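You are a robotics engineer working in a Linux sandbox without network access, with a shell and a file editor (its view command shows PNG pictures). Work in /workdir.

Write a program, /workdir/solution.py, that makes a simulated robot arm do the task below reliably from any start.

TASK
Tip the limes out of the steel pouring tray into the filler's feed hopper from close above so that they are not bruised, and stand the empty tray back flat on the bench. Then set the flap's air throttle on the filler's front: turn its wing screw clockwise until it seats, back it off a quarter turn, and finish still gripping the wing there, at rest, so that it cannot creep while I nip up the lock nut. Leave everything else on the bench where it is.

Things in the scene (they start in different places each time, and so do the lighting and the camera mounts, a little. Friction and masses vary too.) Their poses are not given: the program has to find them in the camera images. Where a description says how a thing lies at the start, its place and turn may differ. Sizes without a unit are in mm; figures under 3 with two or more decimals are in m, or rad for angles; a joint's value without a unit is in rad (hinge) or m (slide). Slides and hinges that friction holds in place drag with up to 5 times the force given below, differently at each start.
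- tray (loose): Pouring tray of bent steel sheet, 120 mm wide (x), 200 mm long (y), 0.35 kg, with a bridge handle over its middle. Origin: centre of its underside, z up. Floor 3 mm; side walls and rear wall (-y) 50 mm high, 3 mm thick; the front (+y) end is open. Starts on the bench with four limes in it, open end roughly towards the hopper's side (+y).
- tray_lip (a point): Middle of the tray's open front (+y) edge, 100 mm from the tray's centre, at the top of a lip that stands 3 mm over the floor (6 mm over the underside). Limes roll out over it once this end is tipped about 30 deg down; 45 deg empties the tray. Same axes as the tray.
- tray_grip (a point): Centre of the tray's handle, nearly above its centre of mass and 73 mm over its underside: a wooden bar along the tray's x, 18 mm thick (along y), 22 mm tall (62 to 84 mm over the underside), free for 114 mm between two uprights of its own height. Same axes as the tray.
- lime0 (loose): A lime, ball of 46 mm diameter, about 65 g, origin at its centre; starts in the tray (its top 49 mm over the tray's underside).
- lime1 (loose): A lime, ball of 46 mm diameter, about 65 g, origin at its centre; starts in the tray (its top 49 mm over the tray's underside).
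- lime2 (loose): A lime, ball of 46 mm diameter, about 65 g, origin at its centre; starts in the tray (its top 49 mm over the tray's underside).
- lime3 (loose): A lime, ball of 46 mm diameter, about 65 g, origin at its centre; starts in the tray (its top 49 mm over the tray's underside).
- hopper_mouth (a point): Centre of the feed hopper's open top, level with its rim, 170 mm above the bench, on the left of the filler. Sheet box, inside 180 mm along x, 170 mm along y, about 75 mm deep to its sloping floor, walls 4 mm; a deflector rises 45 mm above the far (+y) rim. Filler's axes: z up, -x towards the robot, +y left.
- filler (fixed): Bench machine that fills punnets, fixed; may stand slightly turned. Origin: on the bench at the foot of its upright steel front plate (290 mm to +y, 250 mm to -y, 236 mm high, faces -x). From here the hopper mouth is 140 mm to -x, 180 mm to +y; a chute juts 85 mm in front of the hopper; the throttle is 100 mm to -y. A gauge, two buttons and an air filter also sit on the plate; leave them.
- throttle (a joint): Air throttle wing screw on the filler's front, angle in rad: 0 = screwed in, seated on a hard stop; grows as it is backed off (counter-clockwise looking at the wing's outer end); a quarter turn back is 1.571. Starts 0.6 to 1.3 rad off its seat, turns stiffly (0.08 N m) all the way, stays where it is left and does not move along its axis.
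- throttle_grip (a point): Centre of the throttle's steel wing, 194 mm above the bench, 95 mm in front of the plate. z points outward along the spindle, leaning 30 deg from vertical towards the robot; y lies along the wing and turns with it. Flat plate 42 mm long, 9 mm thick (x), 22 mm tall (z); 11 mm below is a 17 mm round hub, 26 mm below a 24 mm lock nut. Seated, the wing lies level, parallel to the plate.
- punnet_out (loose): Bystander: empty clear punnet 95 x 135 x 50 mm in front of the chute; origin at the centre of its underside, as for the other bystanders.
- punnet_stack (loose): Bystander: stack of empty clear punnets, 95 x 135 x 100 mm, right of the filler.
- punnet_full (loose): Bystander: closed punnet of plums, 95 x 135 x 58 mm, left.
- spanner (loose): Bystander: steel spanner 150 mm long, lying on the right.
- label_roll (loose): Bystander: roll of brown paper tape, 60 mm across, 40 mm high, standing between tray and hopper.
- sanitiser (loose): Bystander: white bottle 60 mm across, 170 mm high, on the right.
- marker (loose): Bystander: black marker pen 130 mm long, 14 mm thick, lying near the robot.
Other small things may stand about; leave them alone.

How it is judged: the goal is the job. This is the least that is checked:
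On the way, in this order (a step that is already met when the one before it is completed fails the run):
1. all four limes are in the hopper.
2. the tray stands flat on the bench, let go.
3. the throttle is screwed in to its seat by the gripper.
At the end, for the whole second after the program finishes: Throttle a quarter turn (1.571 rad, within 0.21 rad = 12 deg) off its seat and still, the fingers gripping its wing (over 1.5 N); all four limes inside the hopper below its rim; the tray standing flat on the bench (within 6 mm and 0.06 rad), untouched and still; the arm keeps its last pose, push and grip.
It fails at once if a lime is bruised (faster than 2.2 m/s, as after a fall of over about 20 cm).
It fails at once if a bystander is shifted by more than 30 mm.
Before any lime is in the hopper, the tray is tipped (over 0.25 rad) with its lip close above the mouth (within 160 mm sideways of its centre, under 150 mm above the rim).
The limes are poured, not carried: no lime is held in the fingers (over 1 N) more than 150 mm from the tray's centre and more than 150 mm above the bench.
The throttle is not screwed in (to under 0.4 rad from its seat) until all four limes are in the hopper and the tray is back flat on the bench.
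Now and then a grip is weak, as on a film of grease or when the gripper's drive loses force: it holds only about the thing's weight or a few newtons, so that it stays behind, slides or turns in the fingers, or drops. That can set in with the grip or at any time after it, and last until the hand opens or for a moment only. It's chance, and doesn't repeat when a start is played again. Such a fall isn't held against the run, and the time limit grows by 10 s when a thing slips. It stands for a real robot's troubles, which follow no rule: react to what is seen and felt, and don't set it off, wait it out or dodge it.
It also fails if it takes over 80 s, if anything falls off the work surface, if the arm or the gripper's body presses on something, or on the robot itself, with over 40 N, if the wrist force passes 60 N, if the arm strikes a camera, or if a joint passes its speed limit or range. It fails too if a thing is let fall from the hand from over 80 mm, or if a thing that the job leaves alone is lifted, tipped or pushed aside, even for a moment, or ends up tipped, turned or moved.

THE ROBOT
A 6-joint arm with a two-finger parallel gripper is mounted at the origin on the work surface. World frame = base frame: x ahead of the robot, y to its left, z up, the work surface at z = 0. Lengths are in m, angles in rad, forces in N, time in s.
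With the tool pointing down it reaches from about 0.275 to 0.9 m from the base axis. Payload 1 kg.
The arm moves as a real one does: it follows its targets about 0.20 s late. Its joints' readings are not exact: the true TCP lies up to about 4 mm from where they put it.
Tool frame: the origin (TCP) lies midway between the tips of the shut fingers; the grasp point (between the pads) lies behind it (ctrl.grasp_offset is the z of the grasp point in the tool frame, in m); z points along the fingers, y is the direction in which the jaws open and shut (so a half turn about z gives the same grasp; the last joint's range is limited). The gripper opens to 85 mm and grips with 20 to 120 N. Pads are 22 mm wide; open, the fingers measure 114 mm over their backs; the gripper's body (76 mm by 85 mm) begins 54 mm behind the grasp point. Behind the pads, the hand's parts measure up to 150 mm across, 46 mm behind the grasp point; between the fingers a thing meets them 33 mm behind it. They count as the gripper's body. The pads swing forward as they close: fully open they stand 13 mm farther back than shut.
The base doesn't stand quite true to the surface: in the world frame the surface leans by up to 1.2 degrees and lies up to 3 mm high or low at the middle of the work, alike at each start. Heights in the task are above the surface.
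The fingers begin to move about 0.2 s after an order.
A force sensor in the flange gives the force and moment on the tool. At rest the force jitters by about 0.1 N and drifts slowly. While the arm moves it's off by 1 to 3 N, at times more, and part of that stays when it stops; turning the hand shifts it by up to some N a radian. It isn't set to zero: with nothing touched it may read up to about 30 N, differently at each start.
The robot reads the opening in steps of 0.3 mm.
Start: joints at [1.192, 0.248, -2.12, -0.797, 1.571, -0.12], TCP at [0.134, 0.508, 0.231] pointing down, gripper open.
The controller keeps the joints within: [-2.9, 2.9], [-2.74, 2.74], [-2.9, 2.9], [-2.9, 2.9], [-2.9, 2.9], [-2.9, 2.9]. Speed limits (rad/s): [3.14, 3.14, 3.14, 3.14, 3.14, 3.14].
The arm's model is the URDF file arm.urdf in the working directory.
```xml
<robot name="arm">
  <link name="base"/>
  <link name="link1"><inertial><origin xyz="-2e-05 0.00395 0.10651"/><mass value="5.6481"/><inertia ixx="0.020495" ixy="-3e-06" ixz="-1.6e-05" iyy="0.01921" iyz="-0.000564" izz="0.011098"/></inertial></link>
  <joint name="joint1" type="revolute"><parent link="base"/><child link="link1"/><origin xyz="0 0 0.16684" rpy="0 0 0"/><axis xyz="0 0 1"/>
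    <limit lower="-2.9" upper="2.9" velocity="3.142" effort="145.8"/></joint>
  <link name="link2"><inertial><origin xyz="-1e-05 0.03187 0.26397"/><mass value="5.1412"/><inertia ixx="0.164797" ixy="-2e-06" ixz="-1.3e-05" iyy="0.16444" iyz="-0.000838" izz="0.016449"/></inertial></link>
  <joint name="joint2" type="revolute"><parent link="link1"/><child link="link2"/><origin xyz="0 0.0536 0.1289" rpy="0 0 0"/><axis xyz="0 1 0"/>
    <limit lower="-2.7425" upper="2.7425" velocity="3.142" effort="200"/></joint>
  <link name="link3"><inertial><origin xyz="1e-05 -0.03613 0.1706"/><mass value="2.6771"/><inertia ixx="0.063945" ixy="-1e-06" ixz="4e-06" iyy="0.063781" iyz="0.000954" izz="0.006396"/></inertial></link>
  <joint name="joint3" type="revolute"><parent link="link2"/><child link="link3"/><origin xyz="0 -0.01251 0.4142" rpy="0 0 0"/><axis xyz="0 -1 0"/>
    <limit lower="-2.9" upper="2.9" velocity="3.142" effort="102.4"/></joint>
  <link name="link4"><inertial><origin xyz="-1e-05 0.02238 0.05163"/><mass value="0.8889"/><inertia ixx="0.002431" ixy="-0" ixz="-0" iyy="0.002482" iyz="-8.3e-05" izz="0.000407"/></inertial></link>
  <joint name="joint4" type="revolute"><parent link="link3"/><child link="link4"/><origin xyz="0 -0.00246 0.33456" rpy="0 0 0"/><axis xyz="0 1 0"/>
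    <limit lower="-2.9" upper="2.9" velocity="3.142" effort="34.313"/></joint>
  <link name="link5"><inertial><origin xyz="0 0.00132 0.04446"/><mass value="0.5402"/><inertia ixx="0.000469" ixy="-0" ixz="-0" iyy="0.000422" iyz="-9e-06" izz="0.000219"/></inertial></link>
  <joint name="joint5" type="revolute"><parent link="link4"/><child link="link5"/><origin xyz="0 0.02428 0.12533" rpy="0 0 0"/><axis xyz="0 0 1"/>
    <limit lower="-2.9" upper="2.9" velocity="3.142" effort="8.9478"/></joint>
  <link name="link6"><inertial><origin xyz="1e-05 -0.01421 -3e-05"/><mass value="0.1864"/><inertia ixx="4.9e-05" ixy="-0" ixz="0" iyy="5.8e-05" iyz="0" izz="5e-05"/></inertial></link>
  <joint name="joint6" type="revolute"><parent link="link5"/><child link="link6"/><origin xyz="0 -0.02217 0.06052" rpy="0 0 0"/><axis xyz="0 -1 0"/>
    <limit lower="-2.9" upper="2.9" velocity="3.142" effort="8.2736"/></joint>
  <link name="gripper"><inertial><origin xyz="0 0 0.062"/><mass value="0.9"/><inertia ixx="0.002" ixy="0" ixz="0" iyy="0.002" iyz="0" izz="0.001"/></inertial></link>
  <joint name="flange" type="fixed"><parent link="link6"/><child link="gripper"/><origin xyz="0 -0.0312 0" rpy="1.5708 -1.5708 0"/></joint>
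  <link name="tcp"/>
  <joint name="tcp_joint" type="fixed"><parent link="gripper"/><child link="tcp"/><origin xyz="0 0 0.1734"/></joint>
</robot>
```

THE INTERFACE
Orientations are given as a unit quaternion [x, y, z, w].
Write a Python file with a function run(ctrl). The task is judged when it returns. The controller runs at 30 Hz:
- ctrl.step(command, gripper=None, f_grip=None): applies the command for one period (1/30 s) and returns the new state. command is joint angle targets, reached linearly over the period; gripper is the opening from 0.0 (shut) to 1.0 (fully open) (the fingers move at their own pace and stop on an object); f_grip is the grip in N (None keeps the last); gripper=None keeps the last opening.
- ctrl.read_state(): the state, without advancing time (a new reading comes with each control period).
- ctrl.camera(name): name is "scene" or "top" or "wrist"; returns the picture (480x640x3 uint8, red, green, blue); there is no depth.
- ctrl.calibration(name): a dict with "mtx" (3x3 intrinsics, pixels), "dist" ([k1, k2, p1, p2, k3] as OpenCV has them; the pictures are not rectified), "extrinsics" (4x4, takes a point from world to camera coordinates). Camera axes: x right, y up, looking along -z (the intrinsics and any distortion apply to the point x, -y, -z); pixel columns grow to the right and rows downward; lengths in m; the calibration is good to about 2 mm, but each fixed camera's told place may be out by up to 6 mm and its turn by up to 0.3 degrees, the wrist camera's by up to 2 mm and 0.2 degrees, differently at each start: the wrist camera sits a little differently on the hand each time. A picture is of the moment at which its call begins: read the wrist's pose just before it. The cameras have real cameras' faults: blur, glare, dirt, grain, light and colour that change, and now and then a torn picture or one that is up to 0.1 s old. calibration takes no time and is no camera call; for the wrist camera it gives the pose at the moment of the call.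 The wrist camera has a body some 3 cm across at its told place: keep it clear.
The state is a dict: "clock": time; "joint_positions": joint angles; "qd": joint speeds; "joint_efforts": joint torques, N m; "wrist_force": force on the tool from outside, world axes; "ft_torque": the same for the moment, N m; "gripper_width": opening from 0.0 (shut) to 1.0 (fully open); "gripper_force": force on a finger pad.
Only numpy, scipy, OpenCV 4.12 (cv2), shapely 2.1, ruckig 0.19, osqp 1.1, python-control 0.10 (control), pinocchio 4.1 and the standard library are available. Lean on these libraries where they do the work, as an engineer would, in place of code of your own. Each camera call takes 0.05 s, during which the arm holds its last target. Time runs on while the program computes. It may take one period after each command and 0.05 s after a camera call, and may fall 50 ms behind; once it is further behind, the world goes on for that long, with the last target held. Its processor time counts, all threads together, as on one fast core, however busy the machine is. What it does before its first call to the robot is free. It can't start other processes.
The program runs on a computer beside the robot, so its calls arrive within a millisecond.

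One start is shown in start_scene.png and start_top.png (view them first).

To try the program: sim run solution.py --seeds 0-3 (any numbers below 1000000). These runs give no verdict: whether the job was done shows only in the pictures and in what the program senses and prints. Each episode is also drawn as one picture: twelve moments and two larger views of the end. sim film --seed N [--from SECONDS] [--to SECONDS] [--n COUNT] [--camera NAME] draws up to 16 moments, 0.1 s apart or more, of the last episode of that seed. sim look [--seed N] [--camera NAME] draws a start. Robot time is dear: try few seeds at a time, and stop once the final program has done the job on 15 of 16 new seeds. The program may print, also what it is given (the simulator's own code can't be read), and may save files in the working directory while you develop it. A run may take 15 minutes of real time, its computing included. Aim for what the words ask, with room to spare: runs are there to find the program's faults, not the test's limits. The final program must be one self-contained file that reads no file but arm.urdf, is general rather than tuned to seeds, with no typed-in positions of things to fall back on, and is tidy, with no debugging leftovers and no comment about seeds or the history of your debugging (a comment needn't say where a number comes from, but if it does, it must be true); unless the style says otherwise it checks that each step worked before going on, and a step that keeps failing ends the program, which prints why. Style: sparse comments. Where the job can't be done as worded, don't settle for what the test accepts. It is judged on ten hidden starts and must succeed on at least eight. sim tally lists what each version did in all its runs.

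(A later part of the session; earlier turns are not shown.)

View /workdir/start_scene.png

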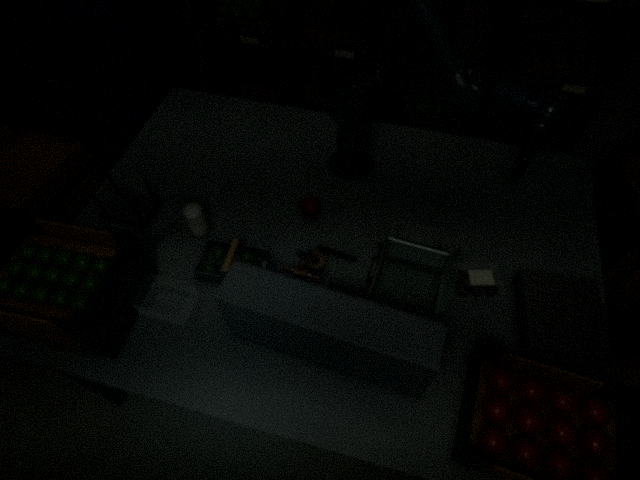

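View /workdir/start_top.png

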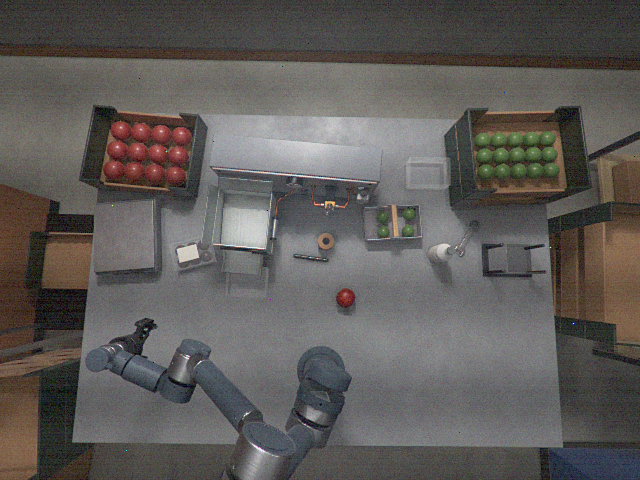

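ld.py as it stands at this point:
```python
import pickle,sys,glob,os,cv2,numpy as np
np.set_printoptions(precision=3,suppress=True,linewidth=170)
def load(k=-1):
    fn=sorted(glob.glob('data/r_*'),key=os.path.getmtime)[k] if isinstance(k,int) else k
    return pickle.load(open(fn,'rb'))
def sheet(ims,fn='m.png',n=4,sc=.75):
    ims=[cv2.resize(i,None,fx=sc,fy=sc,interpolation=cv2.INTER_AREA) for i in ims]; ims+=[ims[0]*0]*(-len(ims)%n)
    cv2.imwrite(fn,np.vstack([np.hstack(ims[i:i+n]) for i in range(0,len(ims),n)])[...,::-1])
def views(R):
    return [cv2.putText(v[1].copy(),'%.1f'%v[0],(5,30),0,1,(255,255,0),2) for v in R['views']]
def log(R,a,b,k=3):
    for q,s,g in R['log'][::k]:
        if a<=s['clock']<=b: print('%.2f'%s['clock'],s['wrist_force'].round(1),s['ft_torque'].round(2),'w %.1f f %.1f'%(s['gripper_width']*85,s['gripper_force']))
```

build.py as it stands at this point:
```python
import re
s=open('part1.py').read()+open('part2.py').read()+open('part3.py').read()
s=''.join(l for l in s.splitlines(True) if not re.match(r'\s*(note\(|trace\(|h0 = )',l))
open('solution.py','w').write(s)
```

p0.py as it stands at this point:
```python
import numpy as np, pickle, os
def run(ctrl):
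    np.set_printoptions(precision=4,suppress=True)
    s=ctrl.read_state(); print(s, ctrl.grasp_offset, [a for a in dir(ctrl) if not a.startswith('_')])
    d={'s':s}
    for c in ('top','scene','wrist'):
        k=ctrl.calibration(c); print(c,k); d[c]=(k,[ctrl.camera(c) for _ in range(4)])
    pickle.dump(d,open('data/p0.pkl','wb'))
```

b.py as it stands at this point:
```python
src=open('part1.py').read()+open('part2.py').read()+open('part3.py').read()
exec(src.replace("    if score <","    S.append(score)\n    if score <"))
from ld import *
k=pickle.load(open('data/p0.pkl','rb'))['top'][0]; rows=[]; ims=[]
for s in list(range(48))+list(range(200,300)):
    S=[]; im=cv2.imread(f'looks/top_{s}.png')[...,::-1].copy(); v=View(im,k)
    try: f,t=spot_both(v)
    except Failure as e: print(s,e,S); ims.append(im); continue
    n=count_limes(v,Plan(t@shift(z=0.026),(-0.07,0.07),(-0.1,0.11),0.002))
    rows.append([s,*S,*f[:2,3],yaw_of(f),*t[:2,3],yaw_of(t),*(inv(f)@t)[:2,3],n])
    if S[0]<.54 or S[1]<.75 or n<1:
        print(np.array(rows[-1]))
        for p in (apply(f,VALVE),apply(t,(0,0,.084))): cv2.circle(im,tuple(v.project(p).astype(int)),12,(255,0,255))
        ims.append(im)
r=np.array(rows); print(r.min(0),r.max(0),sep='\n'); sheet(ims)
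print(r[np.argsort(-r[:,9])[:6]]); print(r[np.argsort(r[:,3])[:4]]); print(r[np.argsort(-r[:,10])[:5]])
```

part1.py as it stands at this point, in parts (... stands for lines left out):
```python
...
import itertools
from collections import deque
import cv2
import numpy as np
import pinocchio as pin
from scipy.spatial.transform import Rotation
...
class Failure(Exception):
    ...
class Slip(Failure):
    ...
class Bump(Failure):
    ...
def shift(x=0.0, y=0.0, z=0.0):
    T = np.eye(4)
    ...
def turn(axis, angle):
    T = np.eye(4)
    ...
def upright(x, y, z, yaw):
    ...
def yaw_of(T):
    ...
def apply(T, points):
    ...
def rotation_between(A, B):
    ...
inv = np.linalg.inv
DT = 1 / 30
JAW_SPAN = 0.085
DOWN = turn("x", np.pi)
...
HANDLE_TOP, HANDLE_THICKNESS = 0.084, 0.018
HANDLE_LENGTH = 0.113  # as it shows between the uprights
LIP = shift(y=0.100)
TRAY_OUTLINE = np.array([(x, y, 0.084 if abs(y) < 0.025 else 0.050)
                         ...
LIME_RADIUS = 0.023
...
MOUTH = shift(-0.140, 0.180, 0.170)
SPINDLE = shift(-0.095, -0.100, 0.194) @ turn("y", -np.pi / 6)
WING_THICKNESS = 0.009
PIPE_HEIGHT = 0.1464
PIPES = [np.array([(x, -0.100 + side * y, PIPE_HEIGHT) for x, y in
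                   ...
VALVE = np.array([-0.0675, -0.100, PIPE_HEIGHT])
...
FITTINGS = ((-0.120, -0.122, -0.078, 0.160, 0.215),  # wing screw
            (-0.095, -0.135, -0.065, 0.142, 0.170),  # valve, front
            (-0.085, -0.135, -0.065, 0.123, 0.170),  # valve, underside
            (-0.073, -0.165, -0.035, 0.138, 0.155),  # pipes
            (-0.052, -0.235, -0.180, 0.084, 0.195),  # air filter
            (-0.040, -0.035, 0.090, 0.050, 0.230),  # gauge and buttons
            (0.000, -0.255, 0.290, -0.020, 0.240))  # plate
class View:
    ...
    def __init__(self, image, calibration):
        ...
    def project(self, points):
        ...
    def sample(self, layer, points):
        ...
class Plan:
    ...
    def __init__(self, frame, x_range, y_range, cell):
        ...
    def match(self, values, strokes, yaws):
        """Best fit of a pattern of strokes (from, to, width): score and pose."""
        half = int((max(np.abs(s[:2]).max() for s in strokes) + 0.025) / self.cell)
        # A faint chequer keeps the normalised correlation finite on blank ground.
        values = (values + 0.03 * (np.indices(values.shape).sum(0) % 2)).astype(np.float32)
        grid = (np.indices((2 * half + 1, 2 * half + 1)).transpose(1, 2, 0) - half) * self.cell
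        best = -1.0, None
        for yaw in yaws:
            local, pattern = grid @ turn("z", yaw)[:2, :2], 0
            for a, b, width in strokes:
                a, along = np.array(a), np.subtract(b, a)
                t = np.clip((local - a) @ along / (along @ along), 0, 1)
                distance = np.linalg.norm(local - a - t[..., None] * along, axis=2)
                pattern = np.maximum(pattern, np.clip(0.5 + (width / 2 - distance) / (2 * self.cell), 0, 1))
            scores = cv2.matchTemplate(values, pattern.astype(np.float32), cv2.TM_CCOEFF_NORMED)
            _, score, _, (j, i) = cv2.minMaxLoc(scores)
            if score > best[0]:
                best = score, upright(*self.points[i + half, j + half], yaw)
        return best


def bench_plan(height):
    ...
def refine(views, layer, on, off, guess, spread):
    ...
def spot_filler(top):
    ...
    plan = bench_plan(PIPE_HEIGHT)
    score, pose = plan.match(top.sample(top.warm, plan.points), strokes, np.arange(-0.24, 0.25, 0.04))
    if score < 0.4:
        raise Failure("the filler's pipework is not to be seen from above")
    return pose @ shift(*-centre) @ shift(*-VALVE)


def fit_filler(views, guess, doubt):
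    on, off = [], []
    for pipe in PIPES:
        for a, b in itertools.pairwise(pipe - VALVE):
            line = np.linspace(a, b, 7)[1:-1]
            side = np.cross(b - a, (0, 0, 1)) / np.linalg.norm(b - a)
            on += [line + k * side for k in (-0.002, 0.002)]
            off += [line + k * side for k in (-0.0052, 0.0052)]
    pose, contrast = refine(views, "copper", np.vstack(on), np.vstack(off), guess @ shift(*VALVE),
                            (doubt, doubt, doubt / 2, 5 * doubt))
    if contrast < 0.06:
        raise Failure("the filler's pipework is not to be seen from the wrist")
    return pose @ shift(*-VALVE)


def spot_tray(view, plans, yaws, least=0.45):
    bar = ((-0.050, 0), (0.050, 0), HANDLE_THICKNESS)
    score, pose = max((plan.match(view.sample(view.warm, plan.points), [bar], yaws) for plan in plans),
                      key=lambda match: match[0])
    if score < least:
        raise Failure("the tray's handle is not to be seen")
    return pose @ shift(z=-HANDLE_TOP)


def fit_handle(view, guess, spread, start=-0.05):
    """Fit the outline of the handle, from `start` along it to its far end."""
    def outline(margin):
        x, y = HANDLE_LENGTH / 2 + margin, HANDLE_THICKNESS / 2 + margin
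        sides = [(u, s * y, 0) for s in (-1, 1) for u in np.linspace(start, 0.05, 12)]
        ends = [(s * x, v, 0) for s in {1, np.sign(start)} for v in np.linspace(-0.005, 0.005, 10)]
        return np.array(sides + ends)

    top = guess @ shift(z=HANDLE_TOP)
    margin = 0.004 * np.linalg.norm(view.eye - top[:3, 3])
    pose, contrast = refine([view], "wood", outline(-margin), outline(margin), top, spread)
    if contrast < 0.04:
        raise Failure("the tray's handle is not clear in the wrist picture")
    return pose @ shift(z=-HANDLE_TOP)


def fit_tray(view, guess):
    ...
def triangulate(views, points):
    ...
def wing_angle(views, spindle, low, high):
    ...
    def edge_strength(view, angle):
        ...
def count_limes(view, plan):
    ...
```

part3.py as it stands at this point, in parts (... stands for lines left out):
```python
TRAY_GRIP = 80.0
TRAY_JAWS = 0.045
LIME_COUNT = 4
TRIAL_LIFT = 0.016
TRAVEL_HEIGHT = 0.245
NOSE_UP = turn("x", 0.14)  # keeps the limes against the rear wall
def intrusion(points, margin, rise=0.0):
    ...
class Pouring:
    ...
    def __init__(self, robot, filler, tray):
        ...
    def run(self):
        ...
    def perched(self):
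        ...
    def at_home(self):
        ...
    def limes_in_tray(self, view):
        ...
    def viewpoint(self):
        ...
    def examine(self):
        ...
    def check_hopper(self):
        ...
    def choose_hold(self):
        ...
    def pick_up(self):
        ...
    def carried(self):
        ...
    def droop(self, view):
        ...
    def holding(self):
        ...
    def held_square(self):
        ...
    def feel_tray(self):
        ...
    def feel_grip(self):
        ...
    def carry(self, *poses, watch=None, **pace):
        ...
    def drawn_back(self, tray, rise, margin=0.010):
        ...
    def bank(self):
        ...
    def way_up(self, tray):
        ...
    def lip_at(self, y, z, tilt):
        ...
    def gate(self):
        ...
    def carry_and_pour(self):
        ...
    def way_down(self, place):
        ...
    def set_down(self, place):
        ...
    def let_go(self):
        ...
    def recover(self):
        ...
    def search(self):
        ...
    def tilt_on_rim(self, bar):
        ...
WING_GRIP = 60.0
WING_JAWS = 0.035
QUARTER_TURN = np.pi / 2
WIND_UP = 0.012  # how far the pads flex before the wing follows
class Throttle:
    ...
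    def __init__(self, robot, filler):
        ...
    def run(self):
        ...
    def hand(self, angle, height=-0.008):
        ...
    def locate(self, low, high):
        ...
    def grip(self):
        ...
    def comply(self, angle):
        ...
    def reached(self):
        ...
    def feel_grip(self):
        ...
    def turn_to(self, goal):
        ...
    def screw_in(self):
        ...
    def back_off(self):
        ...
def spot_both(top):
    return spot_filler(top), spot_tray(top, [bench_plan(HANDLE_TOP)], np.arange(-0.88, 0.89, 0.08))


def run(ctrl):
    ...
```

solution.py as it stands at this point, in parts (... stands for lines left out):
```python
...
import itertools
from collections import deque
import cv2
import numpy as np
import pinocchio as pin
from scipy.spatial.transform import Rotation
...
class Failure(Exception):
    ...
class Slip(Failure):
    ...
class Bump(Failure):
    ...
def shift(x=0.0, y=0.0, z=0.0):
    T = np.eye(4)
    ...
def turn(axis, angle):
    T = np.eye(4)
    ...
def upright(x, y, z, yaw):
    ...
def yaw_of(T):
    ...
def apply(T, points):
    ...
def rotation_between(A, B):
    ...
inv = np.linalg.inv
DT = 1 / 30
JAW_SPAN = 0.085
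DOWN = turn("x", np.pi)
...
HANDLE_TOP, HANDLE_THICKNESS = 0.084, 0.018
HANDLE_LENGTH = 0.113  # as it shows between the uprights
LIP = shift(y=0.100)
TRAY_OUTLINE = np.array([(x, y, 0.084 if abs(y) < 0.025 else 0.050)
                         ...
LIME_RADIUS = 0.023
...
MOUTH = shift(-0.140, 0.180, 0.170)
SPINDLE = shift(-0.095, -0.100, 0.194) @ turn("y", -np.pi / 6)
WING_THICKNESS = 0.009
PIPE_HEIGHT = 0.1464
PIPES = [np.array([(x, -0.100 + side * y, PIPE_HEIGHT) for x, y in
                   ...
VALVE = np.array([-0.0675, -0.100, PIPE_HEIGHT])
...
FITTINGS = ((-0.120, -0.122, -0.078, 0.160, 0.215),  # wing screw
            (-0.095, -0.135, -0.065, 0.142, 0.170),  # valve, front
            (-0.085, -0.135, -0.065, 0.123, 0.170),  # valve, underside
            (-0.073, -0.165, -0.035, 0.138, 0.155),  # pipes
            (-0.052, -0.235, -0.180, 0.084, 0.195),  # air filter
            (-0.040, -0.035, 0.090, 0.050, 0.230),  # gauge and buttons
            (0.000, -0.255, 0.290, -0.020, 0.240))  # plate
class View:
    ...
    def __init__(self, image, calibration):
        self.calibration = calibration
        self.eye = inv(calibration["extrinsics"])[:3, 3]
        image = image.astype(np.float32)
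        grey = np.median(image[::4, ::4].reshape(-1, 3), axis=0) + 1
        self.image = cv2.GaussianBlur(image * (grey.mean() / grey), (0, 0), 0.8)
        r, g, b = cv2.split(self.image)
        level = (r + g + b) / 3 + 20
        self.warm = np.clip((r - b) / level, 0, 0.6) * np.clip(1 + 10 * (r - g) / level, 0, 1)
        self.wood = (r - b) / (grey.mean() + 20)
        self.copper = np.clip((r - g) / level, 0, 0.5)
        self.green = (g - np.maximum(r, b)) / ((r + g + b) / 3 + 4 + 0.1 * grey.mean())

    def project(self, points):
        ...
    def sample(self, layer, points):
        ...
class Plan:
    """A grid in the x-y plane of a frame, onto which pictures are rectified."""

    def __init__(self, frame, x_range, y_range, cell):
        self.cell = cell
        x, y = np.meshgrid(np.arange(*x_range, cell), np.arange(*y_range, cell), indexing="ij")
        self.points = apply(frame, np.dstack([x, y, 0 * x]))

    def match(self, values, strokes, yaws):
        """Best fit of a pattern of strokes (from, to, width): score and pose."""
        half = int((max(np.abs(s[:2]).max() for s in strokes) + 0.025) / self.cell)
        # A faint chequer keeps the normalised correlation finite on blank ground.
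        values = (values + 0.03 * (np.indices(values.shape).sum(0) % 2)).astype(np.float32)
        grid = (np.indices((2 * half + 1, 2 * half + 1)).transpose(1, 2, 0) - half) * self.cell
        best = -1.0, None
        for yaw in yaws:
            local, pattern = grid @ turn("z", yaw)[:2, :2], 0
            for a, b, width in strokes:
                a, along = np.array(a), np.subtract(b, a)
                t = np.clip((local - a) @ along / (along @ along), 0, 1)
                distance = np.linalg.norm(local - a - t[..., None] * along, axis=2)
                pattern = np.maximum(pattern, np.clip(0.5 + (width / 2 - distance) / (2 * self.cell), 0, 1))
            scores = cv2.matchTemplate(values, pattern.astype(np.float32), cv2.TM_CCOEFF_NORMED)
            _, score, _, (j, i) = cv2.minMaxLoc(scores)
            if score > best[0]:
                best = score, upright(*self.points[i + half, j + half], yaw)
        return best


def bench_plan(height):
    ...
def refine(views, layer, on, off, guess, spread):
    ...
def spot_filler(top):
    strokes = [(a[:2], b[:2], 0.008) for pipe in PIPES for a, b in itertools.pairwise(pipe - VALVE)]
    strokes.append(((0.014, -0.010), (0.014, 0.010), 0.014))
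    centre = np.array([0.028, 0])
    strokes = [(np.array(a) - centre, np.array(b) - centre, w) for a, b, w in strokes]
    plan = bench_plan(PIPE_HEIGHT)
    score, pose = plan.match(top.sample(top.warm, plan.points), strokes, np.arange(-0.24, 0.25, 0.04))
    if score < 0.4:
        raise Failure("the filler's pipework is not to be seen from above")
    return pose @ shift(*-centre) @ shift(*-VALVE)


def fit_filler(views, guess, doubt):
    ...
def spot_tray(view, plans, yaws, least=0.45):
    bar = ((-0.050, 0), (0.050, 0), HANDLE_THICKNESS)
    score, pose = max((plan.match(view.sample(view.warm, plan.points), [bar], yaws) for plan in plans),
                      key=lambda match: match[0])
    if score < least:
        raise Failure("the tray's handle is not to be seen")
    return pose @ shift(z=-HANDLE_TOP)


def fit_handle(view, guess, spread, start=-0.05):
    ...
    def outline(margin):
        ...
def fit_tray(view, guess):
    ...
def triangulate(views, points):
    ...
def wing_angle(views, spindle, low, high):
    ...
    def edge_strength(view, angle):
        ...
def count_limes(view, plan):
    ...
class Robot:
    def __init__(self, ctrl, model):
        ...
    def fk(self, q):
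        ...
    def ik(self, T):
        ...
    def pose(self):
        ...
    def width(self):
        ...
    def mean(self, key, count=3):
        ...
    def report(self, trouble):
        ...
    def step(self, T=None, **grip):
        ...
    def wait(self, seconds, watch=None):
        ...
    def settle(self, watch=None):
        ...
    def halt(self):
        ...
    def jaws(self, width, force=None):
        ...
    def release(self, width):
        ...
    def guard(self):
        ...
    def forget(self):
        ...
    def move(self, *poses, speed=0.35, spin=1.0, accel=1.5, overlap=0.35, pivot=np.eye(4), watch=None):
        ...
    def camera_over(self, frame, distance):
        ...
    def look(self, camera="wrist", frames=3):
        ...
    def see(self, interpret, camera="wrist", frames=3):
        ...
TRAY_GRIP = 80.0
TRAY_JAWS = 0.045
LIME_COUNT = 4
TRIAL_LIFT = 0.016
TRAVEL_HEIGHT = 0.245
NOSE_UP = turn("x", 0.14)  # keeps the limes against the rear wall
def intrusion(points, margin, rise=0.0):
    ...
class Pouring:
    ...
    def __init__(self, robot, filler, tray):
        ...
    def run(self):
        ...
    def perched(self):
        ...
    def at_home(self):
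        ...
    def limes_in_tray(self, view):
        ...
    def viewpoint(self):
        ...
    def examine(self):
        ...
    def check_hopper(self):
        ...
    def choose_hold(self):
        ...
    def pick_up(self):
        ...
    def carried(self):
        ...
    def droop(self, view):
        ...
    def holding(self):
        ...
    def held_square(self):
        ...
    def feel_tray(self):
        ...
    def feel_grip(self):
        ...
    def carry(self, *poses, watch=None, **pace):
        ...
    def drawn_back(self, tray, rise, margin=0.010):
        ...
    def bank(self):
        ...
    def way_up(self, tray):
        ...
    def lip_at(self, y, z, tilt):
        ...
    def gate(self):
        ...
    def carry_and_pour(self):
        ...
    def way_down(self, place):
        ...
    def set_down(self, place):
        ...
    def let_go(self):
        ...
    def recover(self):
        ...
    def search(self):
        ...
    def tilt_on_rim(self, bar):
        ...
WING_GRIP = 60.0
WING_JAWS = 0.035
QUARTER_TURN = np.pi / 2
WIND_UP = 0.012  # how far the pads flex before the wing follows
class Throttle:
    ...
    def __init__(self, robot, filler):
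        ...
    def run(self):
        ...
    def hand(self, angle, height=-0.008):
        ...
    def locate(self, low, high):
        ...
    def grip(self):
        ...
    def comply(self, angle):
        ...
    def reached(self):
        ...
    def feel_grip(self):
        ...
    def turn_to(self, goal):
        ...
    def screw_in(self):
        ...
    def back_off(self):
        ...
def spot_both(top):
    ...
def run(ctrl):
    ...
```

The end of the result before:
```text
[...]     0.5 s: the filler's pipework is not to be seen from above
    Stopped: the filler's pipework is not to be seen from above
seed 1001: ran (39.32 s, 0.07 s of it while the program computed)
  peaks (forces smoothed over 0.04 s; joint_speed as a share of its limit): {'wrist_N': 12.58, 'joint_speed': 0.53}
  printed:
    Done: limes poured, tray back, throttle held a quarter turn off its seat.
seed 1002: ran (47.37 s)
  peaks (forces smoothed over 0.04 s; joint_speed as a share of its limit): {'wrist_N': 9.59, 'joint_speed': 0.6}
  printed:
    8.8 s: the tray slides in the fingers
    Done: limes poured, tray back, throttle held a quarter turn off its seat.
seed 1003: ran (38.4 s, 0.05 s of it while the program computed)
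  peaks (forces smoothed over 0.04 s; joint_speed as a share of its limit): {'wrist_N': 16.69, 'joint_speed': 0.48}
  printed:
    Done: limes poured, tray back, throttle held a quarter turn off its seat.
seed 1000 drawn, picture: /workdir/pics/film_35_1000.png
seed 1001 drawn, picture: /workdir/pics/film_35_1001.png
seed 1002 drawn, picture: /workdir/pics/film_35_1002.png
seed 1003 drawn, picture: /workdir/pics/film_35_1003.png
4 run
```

```bash
cd /workdir; p=$(sim look --seed 1000 --camera top | awk '{print $2}'); mv $p looks/top_1000.png; p=$(sim look --seed 1000 --camera scene | awk '{print $2}'); mv $p looks/scene_1000.png; cat > e.py <<'E'
exec(open('solution.py').read().replace("    if score <","    print('s',score,pose[:3,3])\n    if score <"))
from ld import *
k=pickle.load(open('data/p0.pkl','rb'))['top'][0]
im=cv2.imread('looks/top_1000.png')[...,::-1]; v=View(im,k)
try: spot_both(v)
except Failure as e: print(e)
sheet([im,np.dstack([np.clip(v.warm*600,0,255).astype(np.uint8)]*3),cv2.resize(im[110:290,220:460],(640,480),interpolation=cv2.INTER_CUBIC),cv2.imread('looks/scene_1000.png')[...,::-1]],n=2,sc=1.2)
E
python3 e.py; sim film --seed 1002 --from 7.2 --to 9.4 --n 8 --camera wrist
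```

View /workdir/m.png

```text
s 0.3110100328922272 [ 0.339 -0.344  0.146]
the filler's pipework is not to be seen from above
picture: /workdir/pics/part_5_1002.png
```

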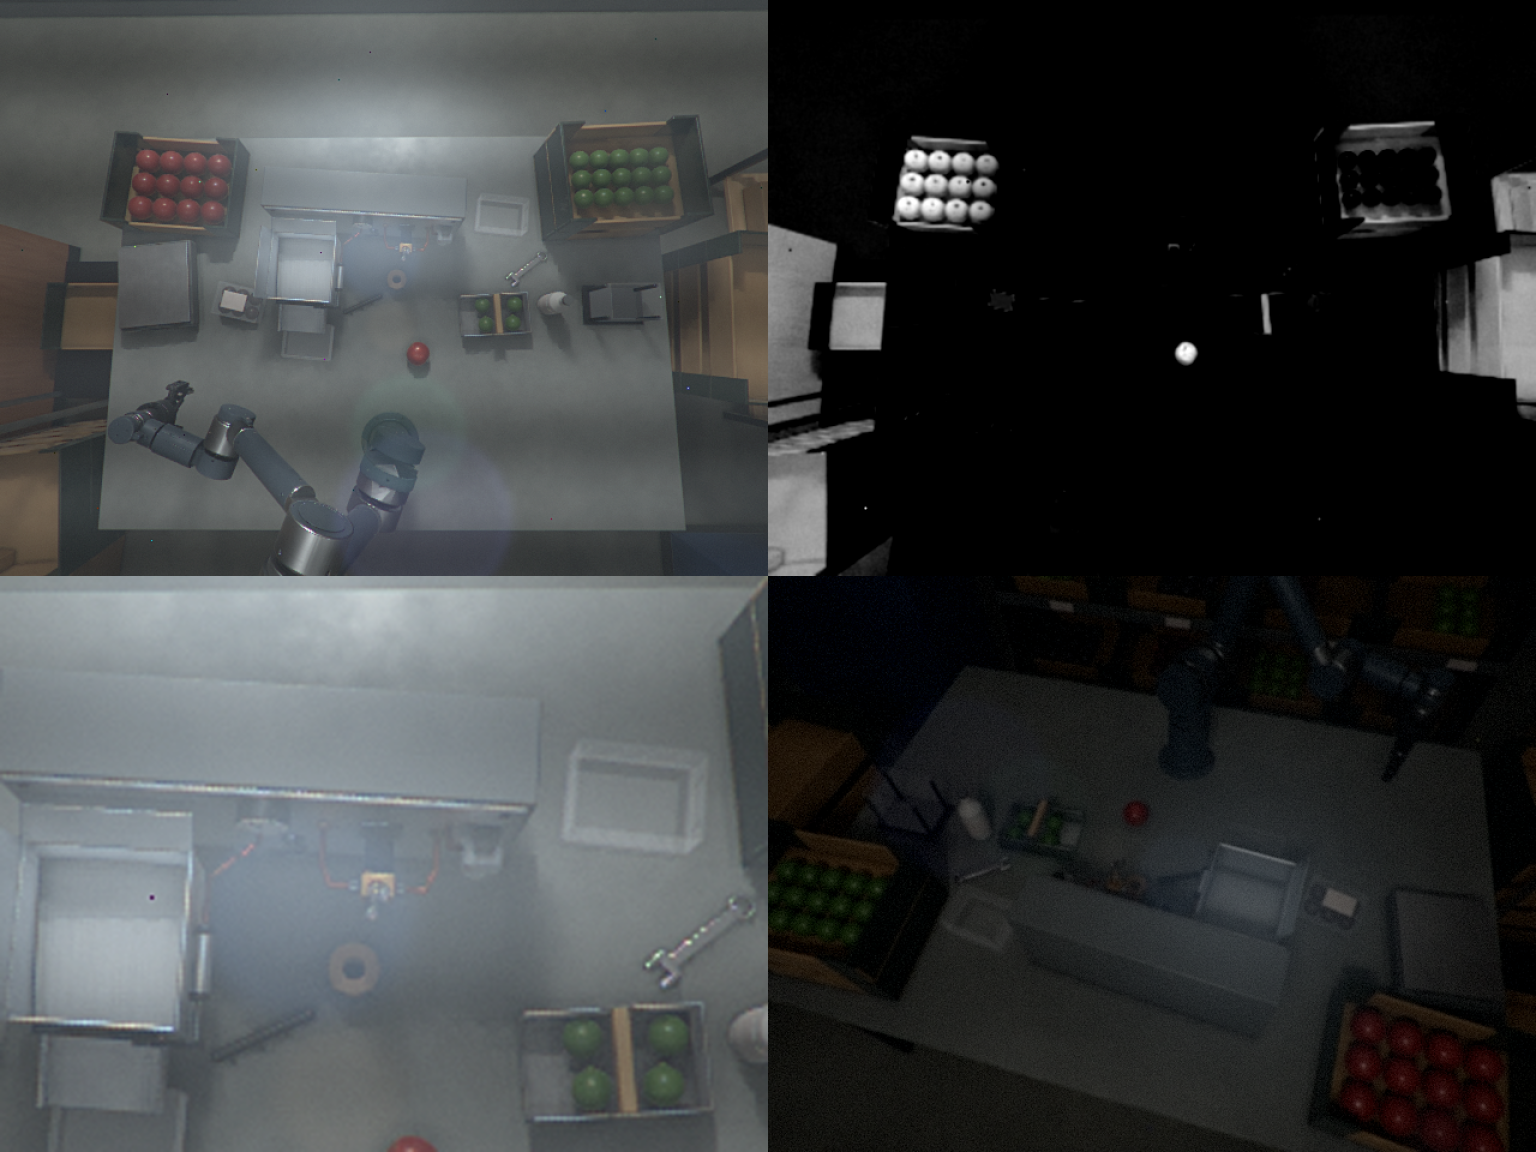

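```bash
cd /workdir; cp solution.py old.py; python3 - <<'E'
s=open('part1.py').read()
s=s.replace('''        level = (r + g + b) / 3 + 20
        self.warm = np.clip((r - b) / level, 0, 0.6) * np.clip(1 + 10 * (r - g) / level, 0, 1)
        self.wood = (r - b) / (grey.mean() + 20)
        self.copper = np.clip((r - g) / level, 0, 0.5)
        self.green = (g - np.maximum(r, b)) / ((r + g + b) / 3 + 4 + 0.1 * grey.mean())
''','''        level = (r + g + b) / 3
        self.wood = (r - b) / (grey.mean() + 20)
        self.copper = np.clip((r - g) / (level + 20), -0.08, 0.5)
        self.green = (g - np.maximum(r, b)) / (level + 4 + 0.1 * grey.mean())
''')
s=s.replace('''    def match(self, values, strokes, yaws):
        """Best fit of a pattern of strokes (from, to, width): score and pose."""
''','''    def warmth(self, view):
        """How much more orange each cell is than its surroundings, which cancels flare and casts."""
        r, g, b = cv2.split(view.sample(view.image, self.points))
        chroma = np.dstack([r - b, r - g, 0 * r])
        window = int(0.06 / self.cell) * 2 + 1
        around = cv2.medianBlur(np.clip(2 * chroma + 128, 0, 255).astype(np.uint8), window) / 2 - 64
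        over_blue, over_green, _ = np.moveaxis(chroma - around, 2, 0) / ((r + g + b) / 3 + 20)
        return np.clip(over_blue, 0, 0.6) * np.clip(1 + 10 * over_green, 0, 1)

    def match(self, view, strokes, yaws):
        """Best fit of a pattern of orange strokes (from, to, width): score and pose."""
        values = self.warmth(view)
''')
s=s.replace("plan.match(top.sample(top.warm, plan.points), strokes","plan.match(top, strokes")
s=s.replace('''    score, pose = max((plan.match(view.sample(view.warm, plan.points), [bar], yaws) for plan in plans),
                      key=lambda match: match[0])''','''    score, pose = max((plan.match(view, [bar], yaws) for plan in plans), key=lambda match: match[0])''')
s=s.replace('''    plan = bench_plan(PIPE_HEIGHT)
    score, pose = plan.match(''','''    score, pose = bench_plan(PIPE_HEIGHT).match(''')
open('part1.py','w').write(s)
E
python3 build.py
seq 300 549 | xargs -P1 -I{} sh -c 'p=$(sim look --seed {} --camera top | cut -d" " -f2); mv $p looks/top_{}.png'
cat > b.py <<'E'
from ld import *
M={}
for n in ('old','solution'):
    M[n]={'S':[]}; exec(open(n+'.py').read().replace("    if score <","    S.append(score)\n    if score <"),M[n])
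k=pickle.load(open('data/p0.pkl','rb'))['top'][0]; rows=[]; ims=[]
for s in list(range(48))+list(range(200,550))+[1000]:
    im=cv2.imread(f'looks/top_{s}.png')[...,::-1].copy(); r={}
    for n,m in M.items():
        m['S'].clear(); v=m['View'](im,k)
        try: f,t=m['spot_both'](v); r[n]=np.array([*m['S'],*m['apply'](f,m['VALVE'])[:2],*t[:2,3]])
        except m['Failure']: r[n]=np.full(6,np.nan); print(n,s,'fails',m['S'])
    a=r['solution']; rows.append([*r['old'][:2],*a[:2]])
    if not(np.abs(a-r['old'])[2:].max()<.01) or a[0]<.5 or a[1]<.6:
        print(s,r['old'],a)
        if np.isfinite(a[0]):
            for p in ((*a[2:4],.146),(*a[4:],.084)): cv2.circle(im,tuple(v.project(np.array(p)).astype(int)),14,(255,0,255))
        ims.append(cv2.putText(im,str(s),(5,30),0,1,(255,255,0),2))
print(np.nanpercentile(rows,[0,1,5,50],axis=0)); sheet(ims[:16])
E
python3 b.py
```

View /workdir/m.png

View /workdir/pics/part_5_1002.png

```text
237 [ 0.59   0.71   0.602 -0.068  0.372 -0.302] [ 0.573  0.662  0.602 -0.068  0.669 -0.14 ]
253 [ 0.712  0.633  0.5    0.017  0.471 -0.224] [0.689 0.621 0.5   0.017 0.393 0.094]
291 [ 0.536  0.956  0.548 -0.004  0.468 -0.272] [ 0.498  0.928  0.548 -0.005  0.468 -0.272]
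old 324 fails [0.37981343269348145]
324 [nan nan nan nan nan nan] [ 0.446  0.939  0.518 -0.028  0.417 -0.278]
354 [ 0.7    0.72   0.611 -0.126  0.54  -0.179] [ 0.647  0.779  0.611 -0.126  0.318 -0.086]
356 [ 0.697  0.737  0.62  -0.009  0.51  -0.332] [ 0.676  0.709  0.62  -0.009  0.639  0.16 ]
old 375 fails [0.30824488401412964]
375 [nan nan nan nan nan nan] [ 0.572  0.96   0.596 -0.018  0.39  -0.311]
436 [ 0.496  0.901  0.653  0.015  0.519 -0.05 ] [ 0.492  0.867  0.653  0.015  0.522 -0.05 ]
458 [ 0.685  0.93   0.656 -0.155  0.441 -0.206] [ 0.655  0.797  0.656 -0.155  0.36  -0.029]
481 [ 0.504  0.888  0.516  0.043  0.471 -0.188] [ 0.478  0.719  0.516  0.043  0.471 -0.188]
old 487 fails [0.3313009440898895]
487 [nan nan nan nan nan nan] [ 0.537  0.921  0.569 -0.058  0.516 -0.218]
514 [ 0.561  0.636  0.578 -0.103  0.558 -0.089] [ 0.546  0.615  0.578 -0.103  0.609  0.067]
old 515 fails [0.33177468180656433]
515 [nan nan nan nan nan nan] [ 0.542  0.942  0.56  -0.001  0.447 -0.212]
522 [ 0.714  0.681  0.563 -0.058  0.489 -0.257] [ 0.682  0.604  0.563 -0.058  0.582  0.112]
old 528 fails [0.31484732031822205]
528 [nan nan nan nan nan nan] [ 0.478  0.757  0.623 -0.084  0.435 -0.233]
old 545 fails [0.31758031249046326]
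545 [nan nan nan nan nan nan] [ 0.578  0.927  0.524 -0.009  0.42  -0.164]
old 1000 fails [0.3110100328922272]
1000 [nan nan nan nan nan nan] [ 0.582  0.921  0.548 -0.045  0.369 -0.305]
[[0.424 0.575 0.446 0.604]
 [0.515 0.679 0.498 0.662]
 [0.573 0.828 0.561 0.759]
 [0.685 0.934 0.662 0.89 ]]
```

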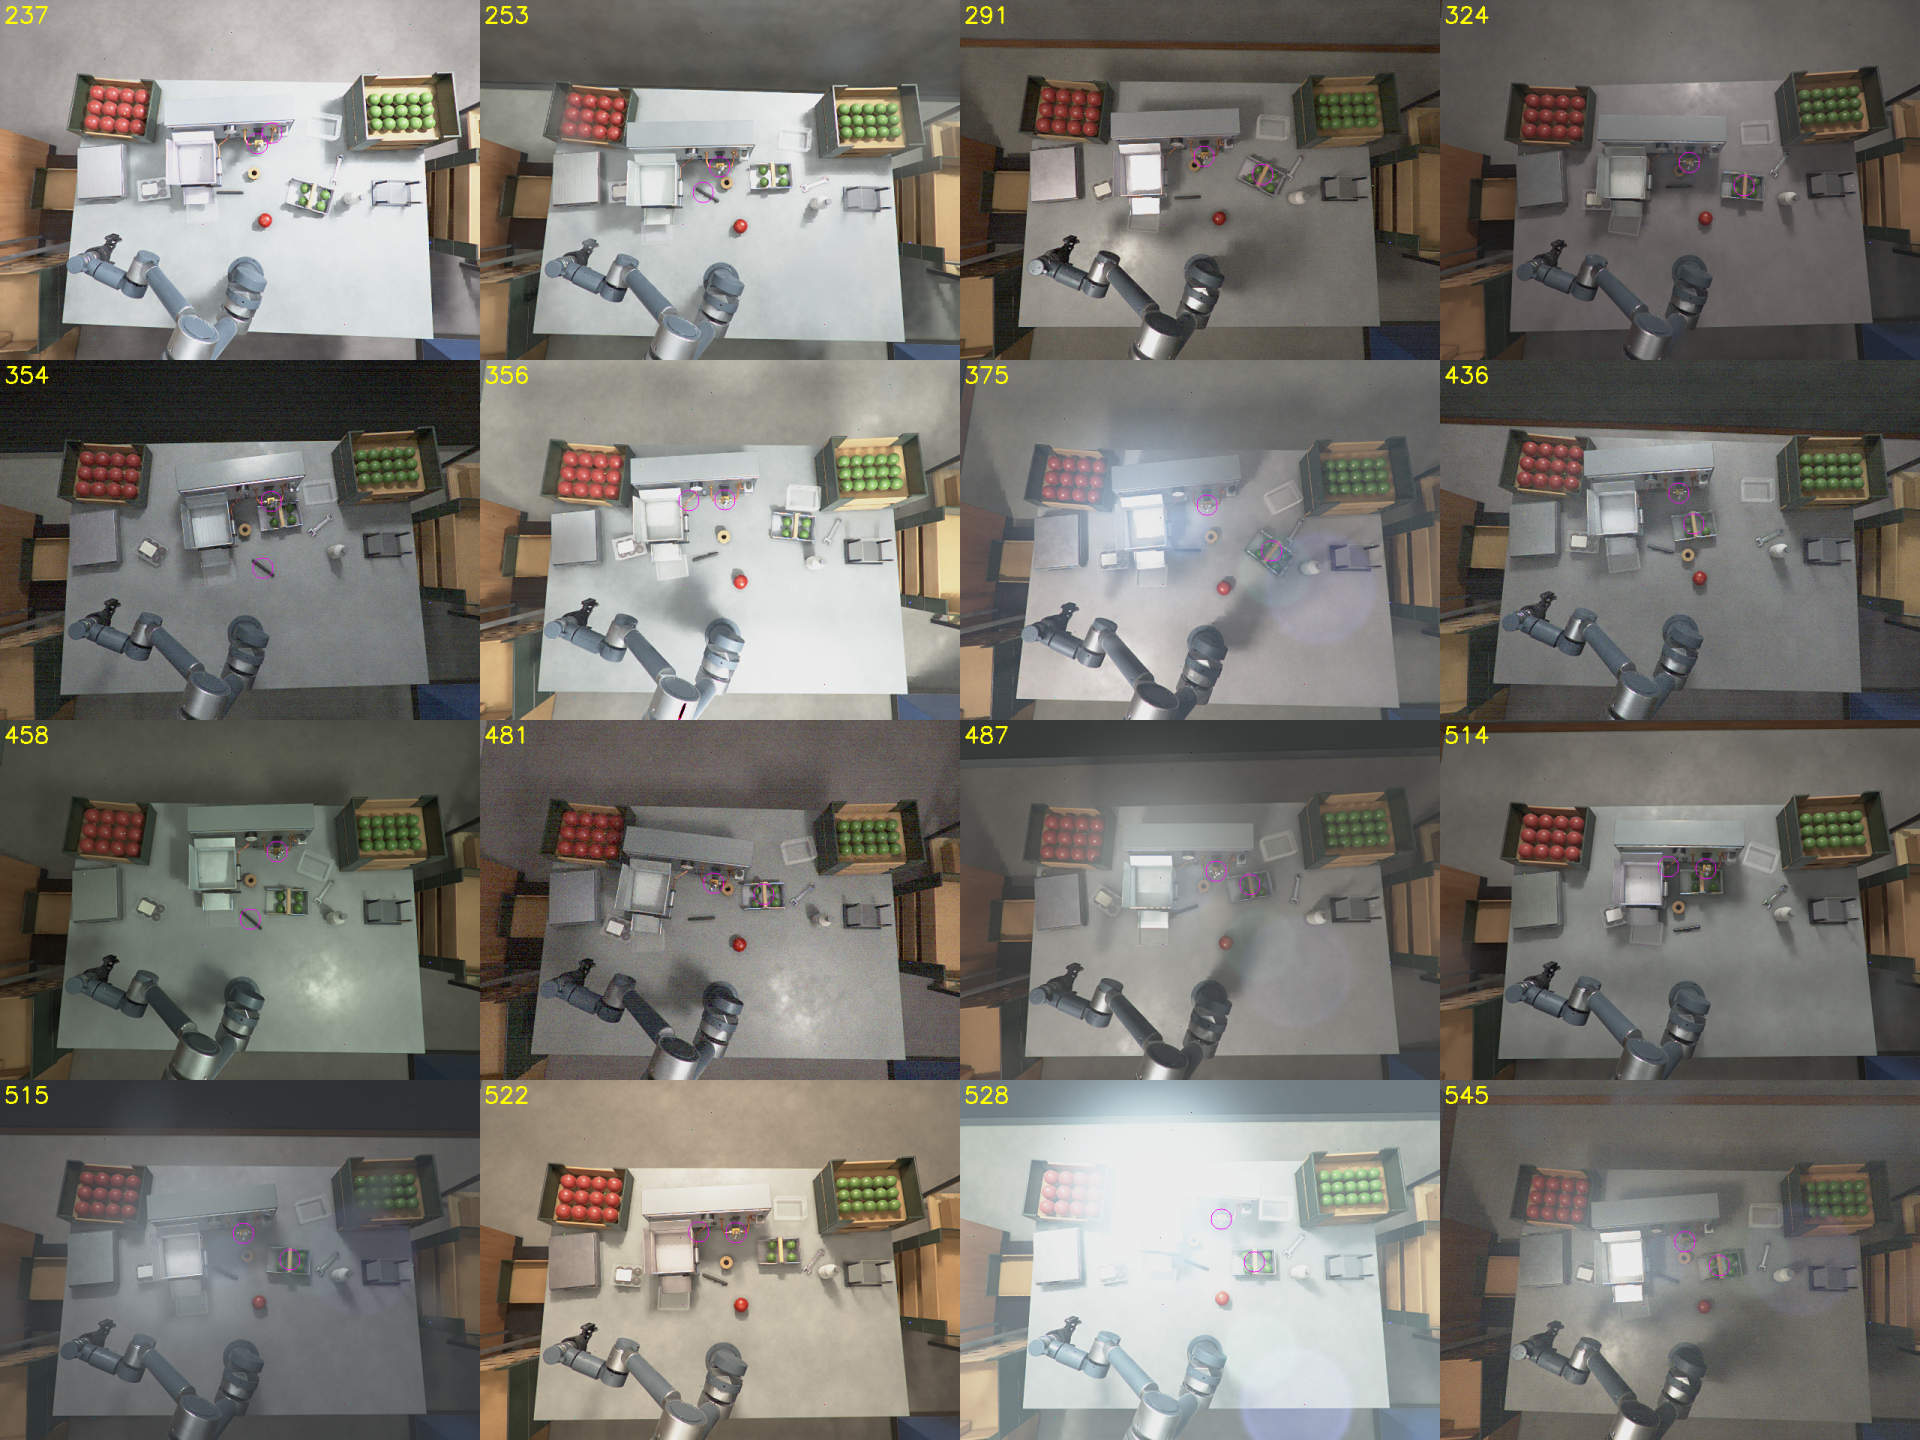

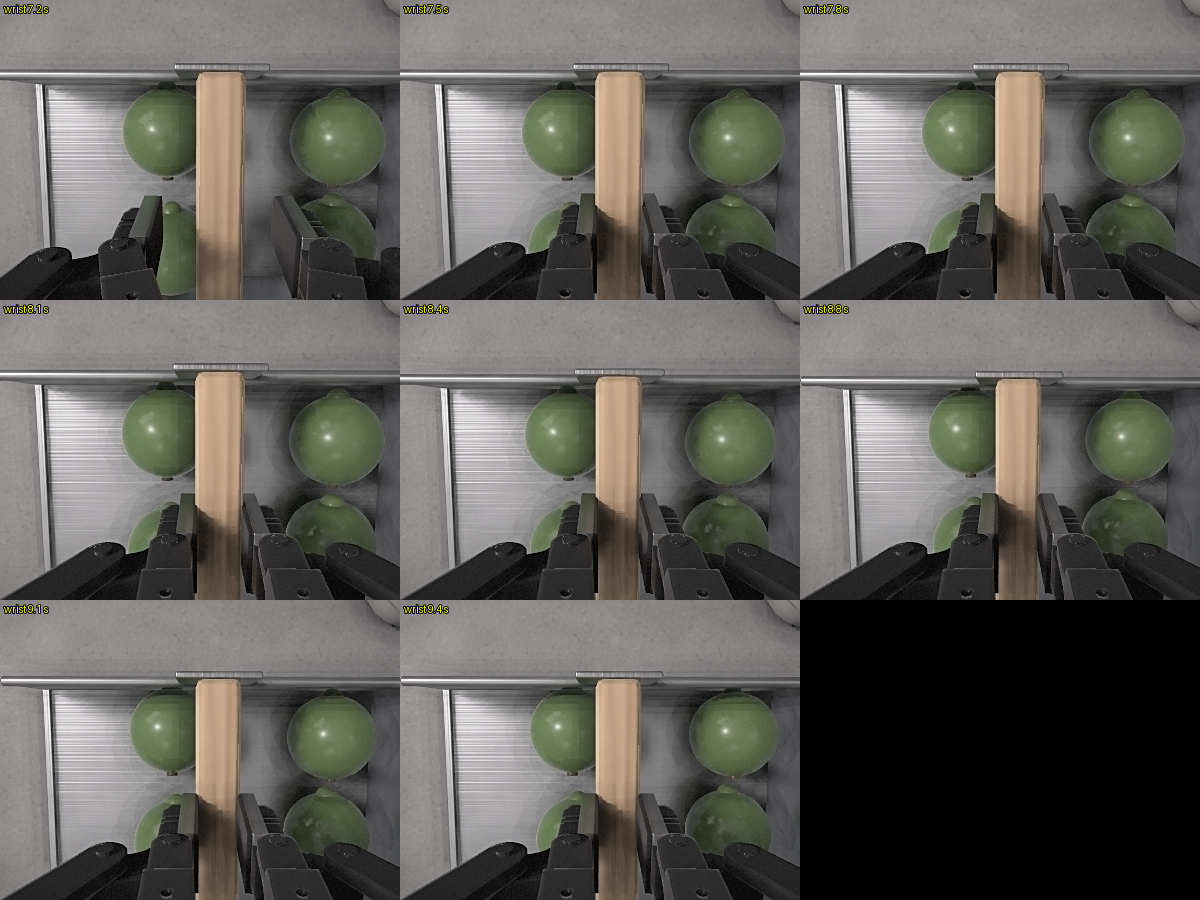

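```bash
cd /workdir; python3 - <<'E'
s=open('part1.py').read()
a=s.index('    def warmth'); b=s.index('        half = int(')
s=s[:a]+'''    def tints(self, view):
        """How much more orange and green each cell is than its surroundings; this cancels flare."""
        r, g, b = cv2.split(view.sample(view.image, self.points))
        level = (r + g + b) / 3
        layers = np.dstack([2 * (r - b) + 128, 2 * (r - g) + 128, level])
        around = cv2.medianBlur(np.clip(layers, 0, 255).astype(np.uint8), int(0.09 / self.cell) * 2 + 1)
        over_blue, over_green, _ = np.moveaxis(layers - around, 2, 0) / (2 * np.maximum(level, around[..., 2]) + 40)
        orange = np.clip(over_blue, 0, 0.6) * np.clip(1 + 10 * over_green, 0, 1)
        return orange, np.minimum(-over_green, over_blue - over_green)

    def match(self, view, strokes, yaws, among_limes=False):
        """Best fit of a pattern of orange strokes (from, to, width): score and pose."""
        values, green = self.tints(view)
        if among_limes:
            bare = (cv2.GaussianBlur(green, (0, 0), 0.008 / self.cell) < 0.03).astype(np.uint8)
            values = values * (cv2.distanceTransform(bare, cv2.DIST_L2, 3) * self.cell < 0.06)
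'''+s[b:]
s=s.replace("def spot_tray(view, plans, yaws, least=0.45):","def spot_tray(view, plans, yaws, least=0.45, among_limes=False):").replace("plan.match(view, [bar], yaws)","plan.match(view, [bar], yaws, among_limes)")
open('part1.py','w').write(s)
s=open('part3.py').read()
s=s.replace("    return spot_filler(top), spot_tray(top, [bench_plan(HANDLE_TOP)], np.arange(-0.88, 0.89, 0.08))","    yaws = np.arange(-0.88, 0.89, 0.08)\n    return spot_filler(top), spot_tray(top, [bench_plan(HANDLE_TOP)], yaws, among_limes=True)")
open('part3.py','w').write(s)
E
python3 build.py; python3 b.py
cat > f.py <<'E'
from ld import *
M={}
for n in ('old','solution'):
    M[n]={'S':[]}; exec(open(n+'.py').read().replace("    if score <","    S.append(score)\n    if score <").replace("    if contrast <","    S.append(contrast)\n    if contrast <"),M[n])
out={'tray':[],'filler':[],'spindle':[],'found':[]}
for fn in sorted(glob.glob('data/r_*'),key=os.path.getmtime)[2:]:
    R=load(fn)
    for t,a in R['notes']:
        if a[0] not in out: continue
        im,cal=[v for v in R['views'] if v[0]<=t][-1][1:]; r=[]
        for n,m in M.items():
            m['S'].clear(); v=m['View'](im,cal); T=m['upright'](*a[1]); sh=m['shift']
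            if a[0]=='tray': P=m['fit_tray'](v,sh(.008,-.008)@T)
            elif a[0]=='found':
                P=m['spot_tray'](v,[m['Plan'](sh(*a[1][:2],z),(-.2,.2),(-.2,.2),.003) for z in np.arange(.08,.27,.045)],np.arange(-1.4,1.41,.1),least=0)
            else:
                if a[0]=='spindle': T=T@sh(.095,.1,-.194)
                P=m['fit_filler']([v],sh(.003,-.003)@T,.008 if a[0]=='filler' else .003)@m['SPINDLE']
            r.append((P[:3,3],m['S'][0]))
        out[a[0]].append([*(1000*(r[1][0]-r[0][0])),r[0][1],r[1][1]])
for k,v in out.items(): v=np.array(v); print(k,len(v),np.abs(v[:,:3]).max(0),v[:,3:].min(0))
print(np.array(out['found']))
E
python3 f.py
```

```text
old 324 fails [0.37981343269348145]
324 [nan nan nan nan nan nan] [ 0.439  0.945  0.518 -0.028  0.417 -0.278]
354 [ 0.7    0.72   0.611 -0.126  0.54  -0.179] [ 0.663  0.685  0.611 -0.126  0.555 -0.176]
old 375 fails [0.30824488401412964]
375 [nan nan nan nan nan nan] [ 0.575  0.96   0.596 -0.019  0.39  -0.311]
old 487 fails [0.3313009440898895]
487 [nan nan nan nan nan nan] [ 0.54   0.924  0.569 -0.058  0.516 -0.218]
old 515 fails [0.33177468180656433]
515 [nan nan nan nan nan nan] [ 0.543  0.944  0.56  -0.001  0.447 -0.212]
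old 528 fails [0.31484732031822205]
528 [nan nan nan nan nan nan] [ 0.441  0.783  0.623 -0.084  0.438 -0.236]
old 545 fails [0.31758031249046326]
545 [nan nan nan nan nan nan] [ 0.569  0.928  0.524 -0.009  0.42  -0.164]
old 1000 fails [0.3110100328922272]
1000 [nan nan nan nan nan nan] [ 0.576  0.928  0.548 -0.045  0.369 -0.305]
[[0.424 0.575 0.439 0.629]
 [0.515 0.679 0.523 0.701]
 [0.573 0.828 0.575 0.813]
 [0.685 0.934 0.691 0.912]]
tray 54 [13.091  1.078  5.874] [0.686 0.722]
filler 24 [0.389 0.809 0.832] [0.337 0.338]
spindle 48 [1.085 1.84  2.166] [0.222 0.258]
found 9 [111.  75. 180.] [0.481 0.497]
[[   0.       0.       0.       0.924    0.933]
 [ 111.      75.    -180.       0.481    0.497]
 [   0.       3.       0.       0.813    0.85 ]
 [   0.       0.       0.       0.878    0.893]
 [  -3.       0.       0.       0.874    0.886]
 [   0.       3.       0.       0.857    0.877]
 [   3.       9.     -45.       0.869    0.892]
 [  -3.       0.       0.       0.883    0.885]
 [   0.       0.       0.       0.968    0.97 ]]
```

```bash
cd /workdir; sed -i 's/if score < 0.4:/if score < 0.36:/' part1.py; python3 build.py; awk 'length>120' solution.py; md5sum solution.py; sim run solution.py --seeds 1000; sim run solution.py --seeds 2000-2003;  sim run solution.py --seeds 2004-2007
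```

```text
f9fc699cec717bdea1ce3c9c827e06fe  solution.py
seed 1000: ran (38.78 s)
  peaks (forces smoothed over 0.04 s; joint_speed as a share of its limit): {'wrist_N': 9.84, 'joint_speed': 0.65}
  printed:
    Done: limes poured, tray back, throttle held a quarter turn off its seat.
seed 1000 drawn, picture: /workdir/pics/film_36_1000.png
1 run
seed 2000: ran (38.88 s, 0.07 s of it while the program computed)
  peaks (forces smoothed over 0.04 s; joint_speed as a share of its limit): {'wrist_N': 9.01, 'joint_speed': 0.6}
  printed:
    Done: limes poured, tray back, throttle held a quarter turn off its seat.
seed 2001: ran (43.53 s, 0.06 s of it while the program computed)
  peaks (forces smoothed over 0.04 s; joint_speed as a share of its limit): {'wrist_N': 15.5, 'joint_speed': 0.6}
  printed:
    7.5 s: the grip on the tray has gone weak
    Done: limes poured, tray back, throttle held a quarter turn off its seat.
seed 2002: ran (37.44 s, 0.06 s of it while the program computed)
  peaks (forces smoothed over 0.04 s; joint_speed as a share of its limit): {'wrist_N': 15.79, 'joint_speed': 0.61}
  printed:
    Done: limes poured, tray back, throttle held a quarter turn off its seat.
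seed 2003: ran (39.09 s, 0.07 s of it while the program computed)
  peaks (forces smoothed over 0.04 s; joint_speed as a share of its limit): {'wrist_N': 14.31, 'joint_speed': 0.52}
  printed:
    Done: limes poured, tray back, throttle held a quarter turn off its seat.
seed 2000 drawn, picture: /workdir/pics/film_40_2000.png
seed 2001 drawn, picture: /workdir/pics/film_40_2001.png
seed 2002 drawn, picture: /workdir/pics/film_40_2002.png
seed 2003 drawn, picture: /workdir/pics/film_40_2003.png
4 run
seed 2004: ran (38.13 s, 0.05 s of it while the program computed)
  peaks (forces smoothed over 0.04 s; joint_speed as a share of its limit): {'wrist_N': 10.97, 'joint_speed': 0.54}
  printed:
    Done: limes poured, tray back, throttle held a quarter turn off its seat.
seed 2005: ran (43.9 s, 0.07 s of it while the program computed)
  peaks (forces smoothed over 0.04 s; joint_speed as a share of its limit): {'wrist_N': 8.84, 'joint_speed': 0.52}
  printed:
    7.9 s: the grip on the tray has gone weak
    Done: limes poured, tray back, throttle held a quarter turn off its seat.
seed 2006: ran (38.7 s, 0.05 s of it while the program computed)
  peaks (forces smoothed over 0.04 s; joint_speed as a share of its limit): {'wrist_N': 12.27, 'joint_speed': 0.6}
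  printed:
    Done: limes poured, tray back, throttle held a quarter turn off its seat.
seed 2007: ran (38.82 s, 0.07 s of it while the program computed)
  peaks (forces smoothed over 0.04 s; joint_speed as a share of its limit): {'wrist_N': 11.31, 'joint_speed': 0.61}
  printed:
    Done: limes poured, tray back, throttle held a quarter turn off its seat.
seed 2004 drawn, picture: /workdir/pics/film_44_2004.png
seed 2005 drawn, picture: /workdir/pics/film_44_2005.png
seed 2006 drawn, picture: /workdir/pics/film_44_2006.png
seed 2007 drawn, picture: /workdir/pics/film_44_2007.png
4 run
```

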